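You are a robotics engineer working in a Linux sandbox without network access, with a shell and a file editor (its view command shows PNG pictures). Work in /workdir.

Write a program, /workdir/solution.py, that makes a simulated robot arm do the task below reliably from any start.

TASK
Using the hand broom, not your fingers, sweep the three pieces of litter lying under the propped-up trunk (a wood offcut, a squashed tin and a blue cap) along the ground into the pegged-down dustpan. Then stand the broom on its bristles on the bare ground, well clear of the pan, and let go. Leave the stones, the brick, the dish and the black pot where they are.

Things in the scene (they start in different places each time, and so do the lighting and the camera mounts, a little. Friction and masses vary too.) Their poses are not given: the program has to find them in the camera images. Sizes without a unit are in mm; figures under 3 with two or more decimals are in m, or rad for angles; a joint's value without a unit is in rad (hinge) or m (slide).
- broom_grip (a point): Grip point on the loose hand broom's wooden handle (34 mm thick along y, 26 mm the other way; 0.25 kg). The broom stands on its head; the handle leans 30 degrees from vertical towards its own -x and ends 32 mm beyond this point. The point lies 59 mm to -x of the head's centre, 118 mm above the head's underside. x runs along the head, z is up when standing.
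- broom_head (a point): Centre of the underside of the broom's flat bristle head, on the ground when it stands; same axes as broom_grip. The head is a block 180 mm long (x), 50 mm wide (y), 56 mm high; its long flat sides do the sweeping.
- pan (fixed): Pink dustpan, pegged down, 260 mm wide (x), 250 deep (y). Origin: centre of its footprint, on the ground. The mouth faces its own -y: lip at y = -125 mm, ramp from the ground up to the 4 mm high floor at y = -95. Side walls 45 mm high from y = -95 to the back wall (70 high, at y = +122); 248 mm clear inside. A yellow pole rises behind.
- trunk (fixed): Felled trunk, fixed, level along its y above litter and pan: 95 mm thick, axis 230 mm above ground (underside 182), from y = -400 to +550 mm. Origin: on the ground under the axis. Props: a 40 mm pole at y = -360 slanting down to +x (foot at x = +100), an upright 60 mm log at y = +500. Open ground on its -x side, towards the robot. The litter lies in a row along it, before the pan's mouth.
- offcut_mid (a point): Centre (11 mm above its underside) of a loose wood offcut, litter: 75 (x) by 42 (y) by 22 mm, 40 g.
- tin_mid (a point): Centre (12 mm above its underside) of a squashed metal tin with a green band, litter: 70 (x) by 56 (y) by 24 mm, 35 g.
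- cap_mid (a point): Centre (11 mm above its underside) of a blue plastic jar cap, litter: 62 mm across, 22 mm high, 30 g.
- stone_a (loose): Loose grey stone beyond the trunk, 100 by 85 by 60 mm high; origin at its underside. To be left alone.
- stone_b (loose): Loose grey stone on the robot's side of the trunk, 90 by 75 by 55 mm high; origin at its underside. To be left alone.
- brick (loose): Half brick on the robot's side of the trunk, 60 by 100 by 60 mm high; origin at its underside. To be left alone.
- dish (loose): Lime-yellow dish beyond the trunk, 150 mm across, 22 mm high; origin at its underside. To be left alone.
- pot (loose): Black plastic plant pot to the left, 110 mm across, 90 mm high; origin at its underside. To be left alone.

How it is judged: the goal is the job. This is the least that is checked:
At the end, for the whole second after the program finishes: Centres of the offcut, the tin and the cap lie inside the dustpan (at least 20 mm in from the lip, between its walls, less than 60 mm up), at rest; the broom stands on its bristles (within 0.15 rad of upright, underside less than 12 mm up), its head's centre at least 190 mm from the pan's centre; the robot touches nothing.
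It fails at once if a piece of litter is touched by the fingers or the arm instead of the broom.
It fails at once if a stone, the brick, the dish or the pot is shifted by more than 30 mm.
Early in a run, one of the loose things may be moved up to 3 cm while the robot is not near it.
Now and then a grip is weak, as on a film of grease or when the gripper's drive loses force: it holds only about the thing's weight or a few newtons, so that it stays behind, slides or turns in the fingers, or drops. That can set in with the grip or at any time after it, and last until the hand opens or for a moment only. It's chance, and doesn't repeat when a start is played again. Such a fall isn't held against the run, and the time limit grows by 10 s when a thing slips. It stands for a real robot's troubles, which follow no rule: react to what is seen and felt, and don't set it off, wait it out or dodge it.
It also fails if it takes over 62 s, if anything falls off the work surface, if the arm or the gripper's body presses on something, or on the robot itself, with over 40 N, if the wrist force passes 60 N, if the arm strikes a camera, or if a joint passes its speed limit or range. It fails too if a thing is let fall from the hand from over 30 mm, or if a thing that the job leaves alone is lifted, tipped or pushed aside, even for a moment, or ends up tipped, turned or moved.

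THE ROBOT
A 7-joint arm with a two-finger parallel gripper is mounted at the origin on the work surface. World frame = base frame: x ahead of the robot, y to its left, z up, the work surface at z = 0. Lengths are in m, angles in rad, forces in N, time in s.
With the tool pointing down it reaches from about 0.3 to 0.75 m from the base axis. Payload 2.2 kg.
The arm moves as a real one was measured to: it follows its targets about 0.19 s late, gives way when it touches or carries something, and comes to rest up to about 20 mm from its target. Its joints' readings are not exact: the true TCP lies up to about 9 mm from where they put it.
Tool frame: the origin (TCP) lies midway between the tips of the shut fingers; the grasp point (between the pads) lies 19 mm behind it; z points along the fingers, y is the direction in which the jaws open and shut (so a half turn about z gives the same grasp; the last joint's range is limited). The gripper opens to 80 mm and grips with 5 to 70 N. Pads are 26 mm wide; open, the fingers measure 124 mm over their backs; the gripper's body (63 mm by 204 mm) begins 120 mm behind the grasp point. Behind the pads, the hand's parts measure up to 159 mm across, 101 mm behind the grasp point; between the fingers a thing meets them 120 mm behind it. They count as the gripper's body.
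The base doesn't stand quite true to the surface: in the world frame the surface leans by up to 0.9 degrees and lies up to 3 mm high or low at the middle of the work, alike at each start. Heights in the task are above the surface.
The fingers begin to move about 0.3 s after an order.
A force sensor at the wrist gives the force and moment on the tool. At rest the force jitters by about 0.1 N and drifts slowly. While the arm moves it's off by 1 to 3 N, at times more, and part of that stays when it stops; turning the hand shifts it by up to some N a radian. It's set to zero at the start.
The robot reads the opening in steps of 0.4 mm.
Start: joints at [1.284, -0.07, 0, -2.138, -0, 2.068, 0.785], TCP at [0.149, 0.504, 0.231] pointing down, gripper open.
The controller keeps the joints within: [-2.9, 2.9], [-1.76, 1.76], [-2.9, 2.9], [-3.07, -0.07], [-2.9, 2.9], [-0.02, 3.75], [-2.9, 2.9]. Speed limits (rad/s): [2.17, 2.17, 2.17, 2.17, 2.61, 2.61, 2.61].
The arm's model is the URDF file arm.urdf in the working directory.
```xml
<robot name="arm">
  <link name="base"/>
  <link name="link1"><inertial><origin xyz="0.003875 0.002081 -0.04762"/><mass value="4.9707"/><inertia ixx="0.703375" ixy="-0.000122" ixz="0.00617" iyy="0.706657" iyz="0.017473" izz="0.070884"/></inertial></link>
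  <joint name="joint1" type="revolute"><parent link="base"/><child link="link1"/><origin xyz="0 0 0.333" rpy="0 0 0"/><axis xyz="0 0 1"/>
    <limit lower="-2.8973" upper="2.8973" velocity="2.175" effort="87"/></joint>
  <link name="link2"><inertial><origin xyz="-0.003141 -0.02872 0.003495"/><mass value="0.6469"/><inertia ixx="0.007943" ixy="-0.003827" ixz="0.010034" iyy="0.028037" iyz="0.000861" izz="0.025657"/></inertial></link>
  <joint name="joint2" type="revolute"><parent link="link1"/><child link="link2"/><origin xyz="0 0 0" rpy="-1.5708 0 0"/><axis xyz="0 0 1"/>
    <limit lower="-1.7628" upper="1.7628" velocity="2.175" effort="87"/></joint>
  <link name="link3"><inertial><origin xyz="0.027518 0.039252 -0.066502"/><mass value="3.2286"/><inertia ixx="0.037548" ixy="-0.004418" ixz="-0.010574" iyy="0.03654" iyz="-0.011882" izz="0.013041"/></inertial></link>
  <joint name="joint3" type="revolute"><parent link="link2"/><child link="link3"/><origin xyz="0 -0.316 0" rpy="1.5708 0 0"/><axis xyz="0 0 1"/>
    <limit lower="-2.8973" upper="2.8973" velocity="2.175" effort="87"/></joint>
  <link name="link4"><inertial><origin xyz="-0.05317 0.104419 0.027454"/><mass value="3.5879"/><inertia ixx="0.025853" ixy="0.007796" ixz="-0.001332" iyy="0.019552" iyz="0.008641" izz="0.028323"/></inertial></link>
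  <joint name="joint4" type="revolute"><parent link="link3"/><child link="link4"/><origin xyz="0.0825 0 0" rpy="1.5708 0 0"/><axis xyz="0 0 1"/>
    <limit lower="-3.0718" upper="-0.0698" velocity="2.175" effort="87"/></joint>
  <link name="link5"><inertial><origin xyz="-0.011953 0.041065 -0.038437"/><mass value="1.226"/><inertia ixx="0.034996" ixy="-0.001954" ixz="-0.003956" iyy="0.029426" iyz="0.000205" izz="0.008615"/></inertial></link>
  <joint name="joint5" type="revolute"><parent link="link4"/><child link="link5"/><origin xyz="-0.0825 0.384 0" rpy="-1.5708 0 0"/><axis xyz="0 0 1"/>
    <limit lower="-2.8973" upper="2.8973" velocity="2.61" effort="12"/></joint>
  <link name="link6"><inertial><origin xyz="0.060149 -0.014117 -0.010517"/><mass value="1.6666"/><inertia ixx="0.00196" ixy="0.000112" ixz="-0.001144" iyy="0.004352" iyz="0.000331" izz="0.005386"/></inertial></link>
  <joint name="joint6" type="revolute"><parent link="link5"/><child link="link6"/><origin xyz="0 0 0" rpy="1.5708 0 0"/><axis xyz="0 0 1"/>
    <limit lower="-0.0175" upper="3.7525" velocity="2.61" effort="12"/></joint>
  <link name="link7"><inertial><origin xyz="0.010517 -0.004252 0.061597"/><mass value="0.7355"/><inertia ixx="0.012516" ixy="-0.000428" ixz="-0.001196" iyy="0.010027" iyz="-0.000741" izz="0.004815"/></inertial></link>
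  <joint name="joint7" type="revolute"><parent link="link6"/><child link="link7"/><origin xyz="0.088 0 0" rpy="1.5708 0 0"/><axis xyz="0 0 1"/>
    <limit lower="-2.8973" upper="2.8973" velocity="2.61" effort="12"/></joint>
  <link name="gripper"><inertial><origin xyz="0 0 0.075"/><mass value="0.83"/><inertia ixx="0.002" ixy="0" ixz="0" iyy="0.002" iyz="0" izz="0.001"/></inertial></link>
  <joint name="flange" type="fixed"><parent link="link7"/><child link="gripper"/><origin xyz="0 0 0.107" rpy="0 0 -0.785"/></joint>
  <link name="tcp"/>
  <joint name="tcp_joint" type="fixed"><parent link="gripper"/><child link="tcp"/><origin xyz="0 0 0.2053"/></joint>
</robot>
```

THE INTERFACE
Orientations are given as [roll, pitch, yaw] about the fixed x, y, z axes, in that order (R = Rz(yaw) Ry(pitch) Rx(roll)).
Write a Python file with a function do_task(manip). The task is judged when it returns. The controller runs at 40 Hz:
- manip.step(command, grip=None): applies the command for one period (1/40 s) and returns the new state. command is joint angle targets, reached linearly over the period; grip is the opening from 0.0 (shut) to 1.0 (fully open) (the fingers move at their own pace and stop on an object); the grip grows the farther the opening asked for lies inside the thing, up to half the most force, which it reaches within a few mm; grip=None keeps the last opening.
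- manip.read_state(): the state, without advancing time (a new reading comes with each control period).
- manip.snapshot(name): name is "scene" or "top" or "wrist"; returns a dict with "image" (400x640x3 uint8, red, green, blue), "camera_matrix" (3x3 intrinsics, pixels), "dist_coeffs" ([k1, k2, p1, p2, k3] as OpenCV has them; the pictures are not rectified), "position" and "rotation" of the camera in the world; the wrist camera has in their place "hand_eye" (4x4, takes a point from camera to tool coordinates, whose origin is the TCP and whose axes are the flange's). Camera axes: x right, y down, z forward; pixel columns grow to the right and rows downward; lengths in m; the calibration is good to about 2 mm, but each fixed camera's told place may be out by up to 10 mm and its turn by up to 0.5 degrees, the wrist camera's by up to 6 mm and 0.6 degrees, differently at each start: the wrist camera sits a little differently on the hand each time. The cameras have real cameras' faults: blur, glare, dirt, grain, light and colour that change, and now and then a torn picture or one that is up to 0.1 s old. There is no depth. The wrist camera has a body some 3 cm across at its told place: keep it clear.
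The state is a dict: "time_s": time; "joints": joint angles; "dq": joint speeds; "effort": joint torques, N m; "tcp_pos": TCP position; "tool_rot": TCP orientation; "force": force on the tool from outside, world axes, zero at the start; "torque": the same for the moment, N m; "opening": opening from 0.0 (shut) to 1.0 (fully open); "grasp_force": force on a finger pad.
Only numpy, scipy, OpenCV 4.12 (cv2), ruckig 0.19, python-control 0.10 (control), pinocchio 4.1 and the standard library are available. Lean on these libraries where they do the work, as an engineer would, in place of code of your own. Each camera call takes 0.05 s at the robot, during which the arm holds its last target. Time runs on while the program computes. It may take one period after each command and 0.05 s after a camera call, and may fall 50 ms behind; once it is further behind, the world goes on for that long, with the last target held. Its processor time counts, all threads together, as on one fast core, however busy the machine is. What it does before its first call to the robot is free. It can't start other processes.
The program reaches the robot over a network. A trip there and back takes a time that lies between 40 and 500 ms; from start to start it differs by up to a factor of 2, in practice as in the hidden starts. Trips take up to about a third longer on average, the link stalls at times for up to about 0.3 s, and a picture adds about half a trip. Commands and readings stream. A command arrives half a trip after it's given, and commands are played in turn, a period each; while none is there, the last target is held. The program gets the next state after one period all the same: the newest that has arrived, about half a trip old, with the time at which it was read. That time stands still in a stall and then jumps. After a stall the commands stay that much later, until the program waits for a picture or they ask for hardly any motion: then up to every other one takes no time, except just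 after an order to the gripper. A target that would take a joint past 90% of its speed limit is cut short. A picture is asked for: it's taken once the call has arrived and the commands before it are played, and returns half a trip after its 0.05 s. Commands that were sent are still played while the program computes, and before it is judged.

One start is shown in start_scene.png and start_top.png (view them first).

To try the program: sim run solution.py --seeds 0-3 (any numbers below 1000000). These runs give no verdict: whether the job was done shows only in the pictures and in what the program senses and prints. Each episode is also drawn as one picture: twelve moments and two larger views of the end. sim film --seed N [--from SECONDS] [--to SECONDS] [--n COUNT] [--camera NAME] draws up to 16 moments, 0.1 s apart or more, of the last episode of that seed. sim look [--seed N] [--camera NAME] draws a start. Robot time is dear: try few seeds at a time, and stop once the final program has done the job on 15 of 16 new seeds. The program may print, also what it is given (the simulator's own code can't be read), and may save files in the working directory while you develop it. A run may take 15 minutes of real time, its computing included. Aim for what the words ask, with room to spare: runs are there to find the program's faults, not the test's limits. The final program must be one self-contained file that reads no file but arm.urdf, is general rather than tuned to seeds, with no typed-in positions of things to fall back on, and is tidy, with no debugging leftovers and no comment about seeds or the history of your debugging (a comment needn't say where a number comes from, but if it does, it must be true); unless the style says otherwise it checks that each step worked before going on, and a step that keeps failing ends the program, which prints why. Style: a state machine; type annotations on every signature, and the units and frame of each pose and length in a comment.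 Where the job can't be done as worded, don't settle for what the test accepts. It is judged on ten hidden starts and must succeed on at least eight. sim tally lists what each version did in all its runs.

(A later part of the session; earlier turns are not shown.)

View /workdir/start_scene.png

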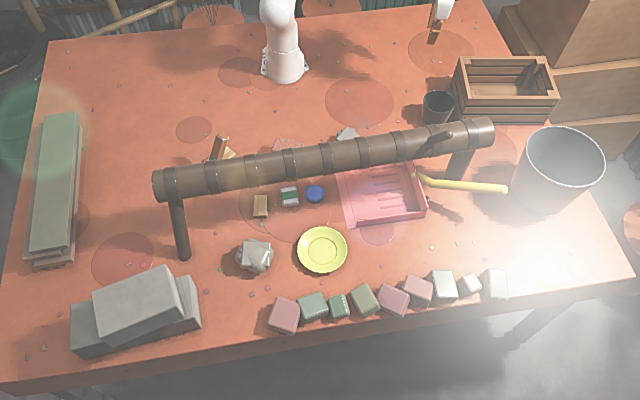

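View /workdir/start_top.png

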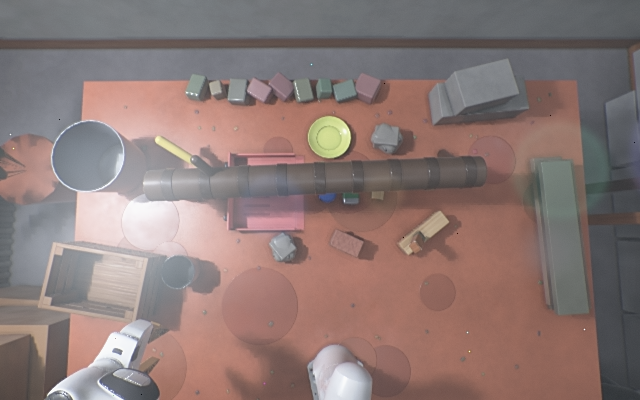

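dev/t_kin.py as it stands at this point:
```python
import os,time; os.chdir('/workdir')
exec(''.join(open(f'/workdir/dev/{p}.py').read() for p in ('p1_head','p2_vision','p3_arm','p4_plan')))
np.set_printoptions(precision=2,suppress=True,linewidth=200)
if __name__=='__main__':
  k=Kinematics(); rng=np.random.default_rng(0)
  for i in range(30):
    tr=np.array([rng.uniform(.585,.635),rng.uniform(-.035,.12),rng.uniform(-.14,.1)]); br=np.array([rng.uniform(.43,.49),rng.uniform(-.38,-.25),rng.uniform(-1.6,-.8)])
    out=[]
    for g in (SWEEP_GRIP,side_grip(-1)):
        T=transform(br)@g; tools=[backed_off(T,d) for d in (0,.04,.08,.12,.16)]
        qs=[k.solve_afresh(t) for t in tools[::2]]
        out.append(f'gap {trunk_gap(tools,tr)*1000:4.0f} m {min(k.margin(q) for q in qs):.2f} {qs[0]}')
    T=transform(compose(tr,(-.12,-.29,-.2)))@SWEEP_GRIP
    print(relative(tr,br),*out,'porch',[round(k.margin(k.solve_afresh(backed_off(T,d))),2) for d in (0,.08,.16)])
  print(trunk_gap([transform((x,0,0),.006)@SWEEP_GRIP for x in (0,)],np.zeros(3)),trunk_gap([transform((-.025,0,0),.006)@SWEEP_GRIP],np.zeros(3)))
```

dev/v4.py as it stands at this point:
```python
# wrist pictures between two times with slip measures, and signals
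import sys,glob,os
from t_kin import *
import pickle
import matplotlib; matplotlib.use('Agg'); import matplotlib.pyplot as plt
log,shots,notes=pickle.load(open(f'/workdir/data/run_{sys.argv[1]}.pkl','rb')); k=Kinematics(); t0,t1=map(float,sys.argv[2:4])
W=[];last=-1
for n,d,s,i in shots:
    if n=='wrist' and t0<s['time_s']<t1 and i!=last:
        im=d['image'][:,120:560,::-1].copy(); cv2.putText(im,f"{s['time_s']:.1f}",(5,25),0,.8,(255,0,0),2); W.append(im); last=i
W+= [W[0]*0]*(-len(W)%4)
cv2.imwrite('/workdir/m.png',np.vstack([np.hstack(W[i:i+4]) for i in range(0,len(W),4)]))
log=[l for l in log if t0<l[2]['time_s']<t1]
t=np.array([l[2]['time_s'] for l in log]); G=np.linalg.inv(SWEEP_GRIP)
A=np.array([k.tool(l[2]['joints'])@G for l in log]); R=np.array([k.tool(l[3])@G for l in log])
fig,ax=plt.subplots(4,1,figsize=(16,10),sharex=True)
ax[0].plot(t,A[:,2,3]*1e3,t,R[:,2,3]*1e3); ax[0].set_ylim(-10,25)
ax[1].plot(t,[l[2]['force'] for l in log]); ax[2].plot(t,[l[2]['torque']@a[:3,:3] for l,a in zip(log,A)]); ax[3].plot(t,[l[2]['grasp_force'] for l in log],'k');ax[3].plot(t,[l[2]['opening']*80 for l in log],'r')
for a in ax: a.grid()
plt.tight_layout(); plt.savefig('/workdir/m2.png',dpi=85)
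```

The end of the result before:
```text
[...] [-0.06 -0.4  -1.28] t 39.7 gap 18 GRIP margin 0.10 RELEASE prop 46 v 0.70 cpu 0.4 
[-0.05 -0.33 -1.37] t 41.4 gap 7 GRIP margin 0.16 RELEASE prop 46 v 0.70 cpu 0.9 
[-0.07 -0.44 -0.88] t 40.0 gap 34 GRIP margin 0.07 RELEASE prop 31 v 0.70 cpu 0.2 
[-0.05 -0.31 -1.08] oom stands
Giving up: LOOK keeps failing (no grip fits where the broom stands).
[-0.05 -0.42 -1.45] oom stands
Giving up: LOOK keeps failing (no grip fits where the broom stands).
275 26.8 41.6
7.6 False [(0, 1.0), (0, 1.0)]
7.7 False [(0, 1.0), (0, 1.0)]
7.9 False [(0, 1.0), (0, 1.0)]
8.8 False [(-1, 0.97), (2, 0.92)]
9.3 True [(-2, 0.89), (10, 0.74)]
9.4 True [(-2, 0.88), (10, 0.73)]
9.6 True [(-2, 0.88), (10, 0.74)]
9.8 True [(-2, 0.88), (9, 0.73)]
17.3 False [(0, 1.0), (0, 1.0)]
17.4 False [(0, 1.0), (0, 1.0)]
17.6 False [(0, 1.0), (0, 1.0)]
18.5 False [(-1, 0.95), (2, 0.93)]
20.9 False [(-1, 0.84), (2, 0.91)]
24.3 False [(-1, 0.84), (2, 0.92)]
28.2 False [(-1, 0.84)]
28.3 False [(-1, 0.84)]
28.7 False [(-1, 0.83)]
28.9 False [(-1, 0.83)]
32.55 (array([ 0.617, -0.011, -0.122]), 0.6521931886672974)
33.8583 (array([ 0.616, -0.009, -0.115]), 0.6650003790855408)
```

```bash
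cd /workdir; sim run dev/try.py --seeds 0 > o1.txt; sim run dev/try.py --seeds 9 >> o1.txt; sim run dev/try.py --seeds 11 >> o1.txt; sim run dev/try.py --seeds 38 >> o1.txt; sim run dev/try.py --seeds 27 >> o1.txt; grep -v '> [A-Z]' o1.txt | cut -c1-220
```

```text
seed 0: ran (33.01 s, 0.67 s of it while the program computed)
  peaks (forces smoothed over 0.04 s; joint_speed as a share of its limit): {'wrist_N': 3.33, 'joint_speed': 0.49}
  printed:
      0.9 litter cap [-0.004 -0.138] 0.89 tin [ 0.008 -0.052] 0.78 offcut [0.005 0.043] 0.78
      0.9 survey [ 0.617  0.005 -0.121] 0.723 [ 0.592  0.008 -0.118] 0.715 pan [-0.005  0.297  0.027] 0.442 broom [ 0.438 -0.313 -1.118] [-0.128 -0.338 -0.998] 0.778
      3.6 grip 0 0.040
      3.8 see broom [ 0.453 -0.323 -1.07 ] [ 0.016 -0.01   0.047] 0.773
      3.8 trunk closely [0.017 0.    0.   ] 0.278
      3.8 grip 0 0.046
      5.2 see broom [ 0.455 -0.337 -1.075] [ 0.002 -0.015 -0.004] 0.644
      7.5 shut 31.972 34.999 0.001
     12.8 ground 0.003 0.001
     13.3 toe [ 0.002  0.008 -0.   ] 0.450 [-0.046 -0.254 -0.001]
     13.5 obstacles [array([0.191, 0.032, 0.075]), array([ 0.16 , -0.14 ,  0.058])] [array([-0.204,  0.2  ,  0.052]), array([-0.198, -0.022,  0.036]), array([-0.198,  0.038,  0.036])]
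     13.5 litter cap [-0.007 -0.138] 0.90 tin [ 0.008 -0.052] 0.75 offcut [0.006 0.042] 0.85
     14.5 stroke [-0.045 -0.248 -0.001] [ 0.001 -0.01  -0.01  -0.003 -0.004] -0.005 0.082
     19.1 litter cap [0.008 0.131] 0.90 tin [0.041 0.181] 0.54 offcut [0.048 0.234] 0.43
     19.1 stroke [-0.005  0.082 -0.003] [-0.005 -0.014 -0.022 -0.026 -0.02 ] -0.020 0.194
     25.6 litter cap [-0.027  0.24 ] 0.82 tin [0.041 0.253] 0.51 offcut [0.08  0.282] 0.33
     31.6 see broom [ 0.503 -0.272 -0.263] [-0.003  0.     0.009] 0.637
    Done: the litter is in the pan and the broom stands.
    /workdir/data/run_223036881.pkl
seed 0 drawn, picture: /workdir/pics/film_14_0.png
1 run
seed 9: ran (30.71 s, 0.57 s of it while the program computed)
  peaks (forces smoothed over 0.04 s; joint_speed as a share of its limit): {'wrist_N': 3.13, 'joint_speed': 0.51}
  printed:
      0.9 litter cap [-0.025 -0.138] 0.87 tin [-0.026 -0.044] 0.71 offcut [-0.012  0.039] 0.97
      0.9 survey [0.632 0.01  0.048] 0.547 [0.613 0.013 0.056] 0.715 pan [0.002 0.295 0.032] 0.637 broom [ 0.479 -0.259 -0.911] [-0.157 -0.263 -0.963] 0.800
      3.4 grip 0 0.074
      3.5 see broom [ 0.504 -0.266 -0.878] [ 0.025 -0.007  0.033] 0.676
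      3.5 trunk closely [ 0.009 -0.    -0.   ] 0.418
      3.5 grip 0 0.062
      4.9 see broom [ 0.503 -0.264 -0.87 ] [-0.001  0.002  0.007] 0.659
      7.2 shut 31.972 34.950 0.001
     12.5 ground 0.003 0.001
     12.9 toe [ 0.004  0.016 -0.04 ] 0.598 [-0.049 -0.254 -0.004]
     13.1 obstacles [array([0.195, 0.004, 0.075]), array([ 0.172, -0.156,  0.058])] [array([-0.208,  0.184,  0.052]), array([-0.184,  0.007,  0.036]), array([-0.206, -0.049,  0.036])]
     13.1 litter cap [-0.025 -0.138] 0.87 tin [-0.026 -0.044] 0.68 offcut [-0.012  0.039] 0.96
     14.0 stroke [-0.046 -0.241 -0.008] [-0.019 -0.015 -0.01  -0.006 -0.002] 0.001 0.080
     18.3 litter cap [-0.013  0.127] 0.76 tin [-0.01   0.184] 0.58 offcut [0.012 0.231] 0.82
     18.3 stroke [ 0.002  0.078 -0.004] [0.002 0.006 0.01  0.01  0.01 ] 0.010 0.192
     24.4 litter cap [-0.013  0.234] 0.83 tin [0.005 0.292] 0.44 offcut [0.036 0.333] 0.79
     29.3 see broom [ 0.559 -0.289 -0.093] [-0.002 -0.001  0.004] 0.547
    Done: the litter is in the pan and the broom stands.
    /workdir/data/run_223072593.pkl
seed 9 drawn, picture: /workdir/pics/film_15_9.png
1 run
seed 11: ran (45.4 s, 0.71 s of it while the program computed)
  peaks (forces smoothed over 0.04 s; joint_speed as a share of its limit): {'wrist_N': 2.76, 'joint_speed': 0.7}
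  printed:
      1.1 litter cap [ 0.011 -0.138] 0.93 tin [-0.002 -0.05 ] 0.78 offcut [0.    0.039] 0.97
      1.1 survey [ 0.579  0.041 -0.113] 0.554 [ 0.578  0.031 -0.113] 0.753 pan [-0.005  0.293 -0.018] 0.713 broom [ 0.456 -0.351 -1.134] [-0.079 -0.399 -1.021] 0.860
      3.9 grip 1 0.028
      4.3 see broom [ 0.465 -0.336 -1.113] [0.01  0.015 0.021] 0.586
      4.3 trunk closely [0.021 0.    0.   ] 0.405
      4.3 grip 1 0.044
      5.8 see broom [ 0.466 -0.334 -1.115] [ 0.     0.002 -0.001] 0.441
      8.1 shut 24.360 34.971 0.001
     16.5 grip 0 0.041
     16.7 see broom [ 0.449 -0.341 -0.913] [-0.004 -0.001  0.002] 0.794
     16.7 trunk closely [-0.007 -0.     0.   ] 0.440
     16.7 grip 0 0.039
     18.1 see broom [ 0.45  -0.338 -0.911] [0.001 0.003 0.001] 0.756
     20.4 shut 32.353 34.892 0.001
     25.5 ground 0.002 0.001
     26.1 toe [ 0.002 -0.     0.   ] 0.625 [-0.046 -0.255 -0.003]
     26.3 obstacles [array([0.191, 0.008, 0.075]), array([ 0.155, -0.152,  0.058])] [array([-0.204,  0.176,  0.052]), array([-0.194,  0.002,  0.036]), array([-0.21 , -0.055,  0.036])]
     26.3 litter cap [ 0.011 -0.138] 0.93 tin [ 0.001 -0.048] 0.73 offcut [0.    0.039] 0.95
     27.4 stroke [-0.045 -0.256 -0.005] [ 0.005 -0.014 -0.014 -0.002 -0.004] -0.005 0.078
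     32.3 litter cap [0.059 0.125] 0.89 tin [-0.009  0.14 ] 0.50 offcut [-0.051  0.163] 0.63
     32.3 stroke [-0.006  0.077 -0.002] [-0.006 -0.008 -0.011 -0.014 -0.015] -0.015 0.190
     38.6 litter cap [0.056 0.234] 0.98 tin [-0.009  0.247] 0.59 offcut [-0.066  0.246] 0.60
     44.0 see broom [ 0.477 -0.238 -0.246] [-0.003 -0.003  0.02 ] 0.688
    Done: the litter is in the pan and the broom stands.
    /workdir/data/run_223126605.pkl
seed 11 drawn, picture: /workdir/pics/film_16_11.png
1 run
seed 38: ran (60.14 s, 0.96 s of it while the program computed)
  peaks (forces smoothed over 0.04 s; joint_speed as a share of its limit): {'wrist_N': 3.79, 'joint_speed': 0.7}
  printed:
      1.4 litter cap [-0.01   0.036] 0.86 tin [ 0.005 -0.044] 0.54 offcut [-0.006 -0.141] 0.86
      1.4 survey [0.611 0.007 0.018] 0.669 [ 0.592 -0.01   0.013] 0.742 pan [-0.005  0.245 -0.002] 0.571 broom [ 0.467 -0.397 -1.115] [-0.14  -0.393 -1.131] 0.762
      4.5 grip 0 0.036
      4.8 see broom [ 0.503 -0.414 -1.11 ] [ 0.035 -0.017  0.006] 0.673
      4.8 trunk closely [ 0.012 -0.     0.   ] 0.398
      6.5 grip 1 0.050
      8.1 see broom [ 0.504 -0.419 -1.102] [ 0.002 -0.005  0.007] 0.370
      8.9 see broom [ 0.503 -0.42  -1.118] [ 0.001 -0.005 -0.009] 0.373
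    8.9 s: GRIP failed: the broom is not seen standing
     11.5 grip 1 0.050
     11.9 see broom [ 0.504 -0.421 -1.101] [ 0.002 -0.006  0.009] 0.453
     11.9 trunk closely [0.001 0.    0.   ] 0.360
     11.9 grip 1 0.051
     13.5 see broom [ 0.504 -0.418 -1.099] [-0.     0.002  0.002] 0.386
     14.2 see broom [ 0.503 -0.419 -1.115] [-0.001  0.001 -0.015] 0.390
    14.2 s: GRIP failed: the broom is not seen standing
     16.7 grip 1 0.051
     17.0 see broom [ 0.504 -0.42  -1.112] [-0.     0.001 -0.011] 0.442
     17.0 trunk closely [-0. -0.  0.] 0.325
     17.0 grip 1 0.050
     18.9 see broom [ 0.505 -0.419 -1.099] [0.001 0.001 0.012] 0.388
     19.6 see broom [ 0.504 -0.419 -1.098] [0.    0.001 0.014] 0.404
     22.0 shut 24.360 35.000 -0.000
     30.0 grip 0 0.041
     30.2 see broom [ 0.473 -0.421 -1.127] [-0.003  0.002 -0.016] 0.699
     30.2 trunk closely [-0. -0.  0.] 0.358
     30.2 grip 0 0.042
     31.8 see broom [ 0.474 -0.419 -1.119] [0.001 0.002 0.008] 0.639
     34.1 shut 31.972 34.994 0.001
     40.0 ground 0.002 0.001
     40.8 toe [ 0.004  0.006 -0.04 ] 0.499 [-0.05  -0.258 -0.005]
     41.0 obstacles [array([0.186, 0.028, 0.075]), array([ 0.168, -0.156,  0.058])] [array([-0.2  ,  0.176,  0.052]), array([-0.198, -0.018,  0.036]), array([-0.216,  0.039,  0.036])]
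     41.0 litter cap [-0.01   0.036] 0.86 tin [ 0.005 -0.044] 0.55 offcut [-0.006 -0.141] 0.77
     42.0 stroke [-0.047 -0.254 -0.01 ] [-0.002 -0.003 -0.003 -0.004 -0.004] -0.004 0.030
     46.6 litter cap [-0.01   0.174] 0.88 tin [0.001 0.116] 0.53 offcut [-0.01   0.066] 0.38
     46.6 stroke [-0.004  0.028 -0.004] [-0.004 -0.004 -0.004 -0.004 -0.004] -0.004 0.142
     53.3 litter cap [-0.01   0.285] 0.77 tin [0.005 0.227] 0.54 offcut [-0.01   0.178] 0.71
     58.6 see broom [ 0.531 -0.29  -0.141] [-0.002 -0.    -0.007] 0.478
    Done: the litter is in the pan and the broom stands.
    /workdir/data/run_223194547.pkl
seed 38 drawn, picture: /workdir/pics/film_17_38.png
1 run
seed 27: ran (70.32 s, 1.01 s of it while the program computed)
  peaks (forces smoothed over 0.04 s; joint_speed as a share of its limit): {'wrist_N': 3.45, 'joint_speed': 0.7}
  printed:
      1.2 litter cap [-0.014 -0.141] 0.81 tin [ 0.01  -0.049] 0.76 offcut [0.005 0.031] 0.96
      1.2 survey [ 0.62   0.007 -0.044] 0.684 [ 0.62   0.021 -0.052] 0.627 pan [-0.003  0.279 -0.015] 0.495 broom [ 0.492 -0.421 -1.007] [-0.107 -0.441 -0.959] 0.680
      4.3 grip 0 0.025
      4.5 see broom [ 0.5   -0.462 -0.969] [ 0.009 -0.041  0.039] 0.669
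      4.5 trunk closely [-0.001 -0.     0.   ] 0.383
      6.5 grip 1 0.060
      8.0 see broom [ 0.508 -0.46  -0.969] [ 0.008  0.002 -0.   ] 0.439
     10.5 shut 24.360 34.972 -0.000
     19.3 grip 0 0.043
     19.7 see broom [ 0.494 -0.472 -0.763] [-0.007 -0.007  0.003] 0.707
     19.7 trunk closely [-0.003  0.     0.   ] 0.423
     19.7 grip 0 0.047
     21.1 see broom [ 0.495 -0.469 -0.762] [0.001 0.003 0.001] 0.674
     23.4 shut 32.353 34.851 0.002
    27.9 s: ENTER failed: the handle has moved in the fingers
     31.5 see broom [ 0.552 -0.248 -0.053] [-0.003 -0.006  0.002] 0.610
     33.9 shut 32.353 34.782 0.001
     37.8 ground 0.001 0.001
     38.5 toe [-0.006  0.008 -0.04 ] 0.512 [-0.047 -0.256 -0.002]
     38.7 obstacles [array([0.182, 0.004, 0.075]), array([ 0.164, -0.196,  0.058])] [array([-0.208,  0.188,  0.052]), array([-0.198,  0.066,  0.036]), array([-0.222,  0.011,  0.036])]
     38.7 litter cap [-0.014 -0.141] 0.83 tin [ 0.01  -0.049] 0.77 offcut [0.005 0.031] 0.96
     39.7 stroke [-0.053 -0.248 -0.003] [-0.004 -0.006 -0.005 -0.005 -0.005] -0.005 0.064
     44.4 litter cap [-0.028  0.11 ] 0.68 tin [0.038 0.121] 0.45 offcut [0.065 0.162] 0.57
     44.4 stroke [-0.005  0.064 -0.003] [-0.003 -0.01  -0.017 -0.025 -0.023] -0.023 0.176
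     51.1 litter cap [-0.032  0.216] 0.55 tin [0.024 0.222] 0.44 offcut [0.093 0.186] 0.40
     51.1 stroke [-0.004 -0.255  0.004] [-0.003 -0.022 -0.042 -0.062 -0.053] -0.050 0.064
     55.7 litter cap [-0.032  0.216] 0.55 tin [0.024 0.226] 0.43 offcut [0.093 0.186] 0.40
     55.7 stroke [-0.049  0.063 -0.004] [-0.003 -0.035 -0.041 -0.03  -0.023] -0.023 0.176
     63.3 litter cap [-0.032  0.216] 0.55 tin [0.024 0.226] 0.46 offcut [0.093 0.185] 0.39
     68.8 see broom [ 0.525 -0.273 -0.203] [-0.002 -0.002 -0.002] 0.600
    Not done: not seen in the pan: offcut.
    /workdir/data/run_223282209.pkl
seed 27 drawn, picture: /workdir/pics/film_18_27.png
1 run
```

```bash
cd /workdir/dev; cat > v5.py <<'E'
import sys
from t_kin import *
import pickle
log,shots,notes=pickle.load(open(f'/workdir/data/run_{sys.argv[1]}.pkl','rb'))
sv=[n[2] for n in notes if n[2][0]=='survey'][0]; ims=[]
S=[x for x in shots if x[0]=='scene']
for i in range(0,len(S),3):
    v=View([d for _,d,_,_ in S[i:i+3]]); im=v.plan(transform(sv[3],.022),(-.12,-.32),(.24,.45),.0012).astype(np.uint8)[...,::-1].copy()
    for x in (-.1,0,.1): cv2.line(im,(int((x+.12)/.0012),0),(int((x+.12)/.0012),30),(0,0,0))
    cv2.putText(im,f"{S[i][2]['time_s']:.1f}",(5,55),0,.8,(255,0,0),2); ims.append(im)
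cv2.imwrite('/workdir/m3.png',np.hstack(ims))
E
python3 v5.py 223282209; python3 v4.py 223194547 4 24; cp ../m.png ../m4.png; python3 v4.py 223282209 23 47
```

View /workdir/m3.png

View /workdir/m4.png

View /workdir/m.png

View /workdir/m2.png

View /workdir/pics/film_18_27.png

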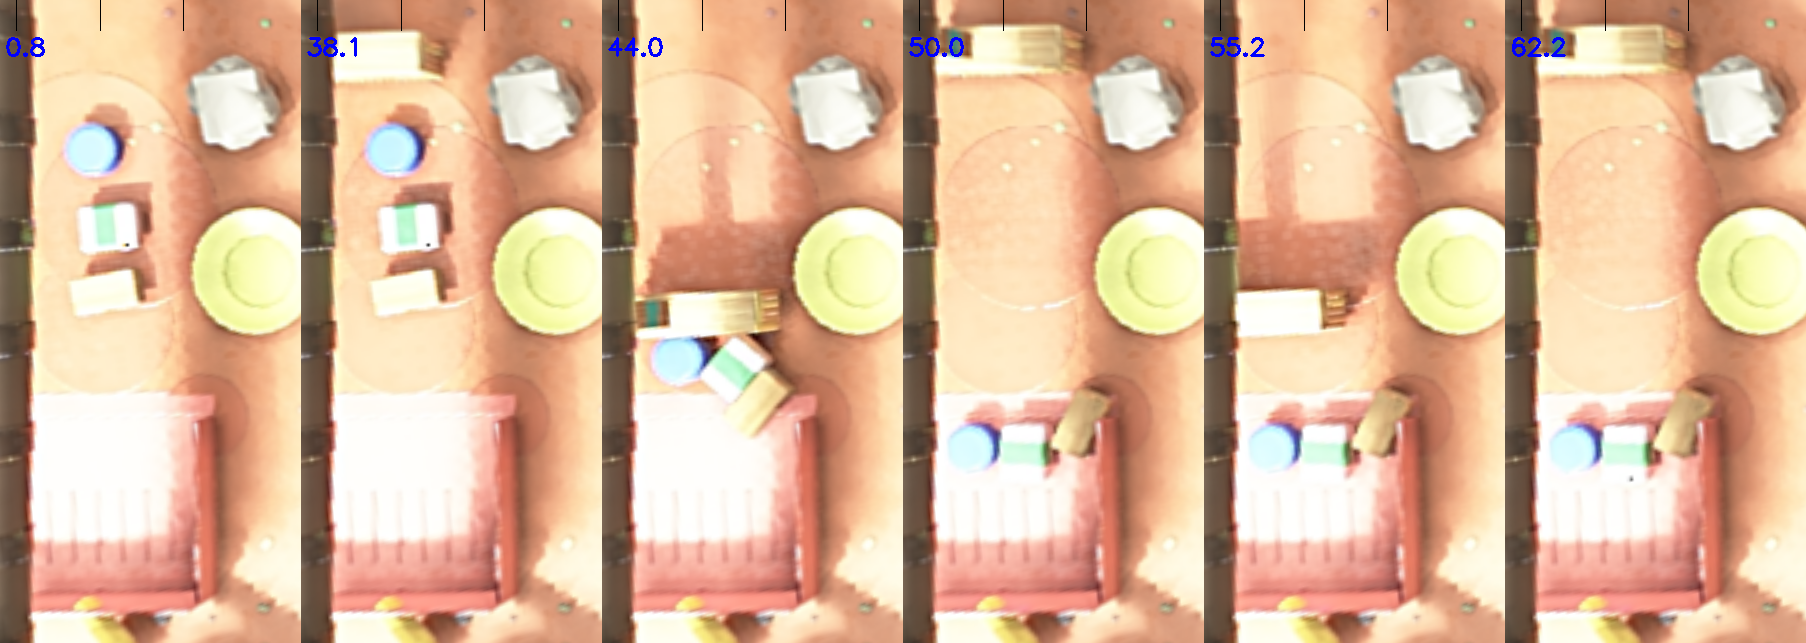

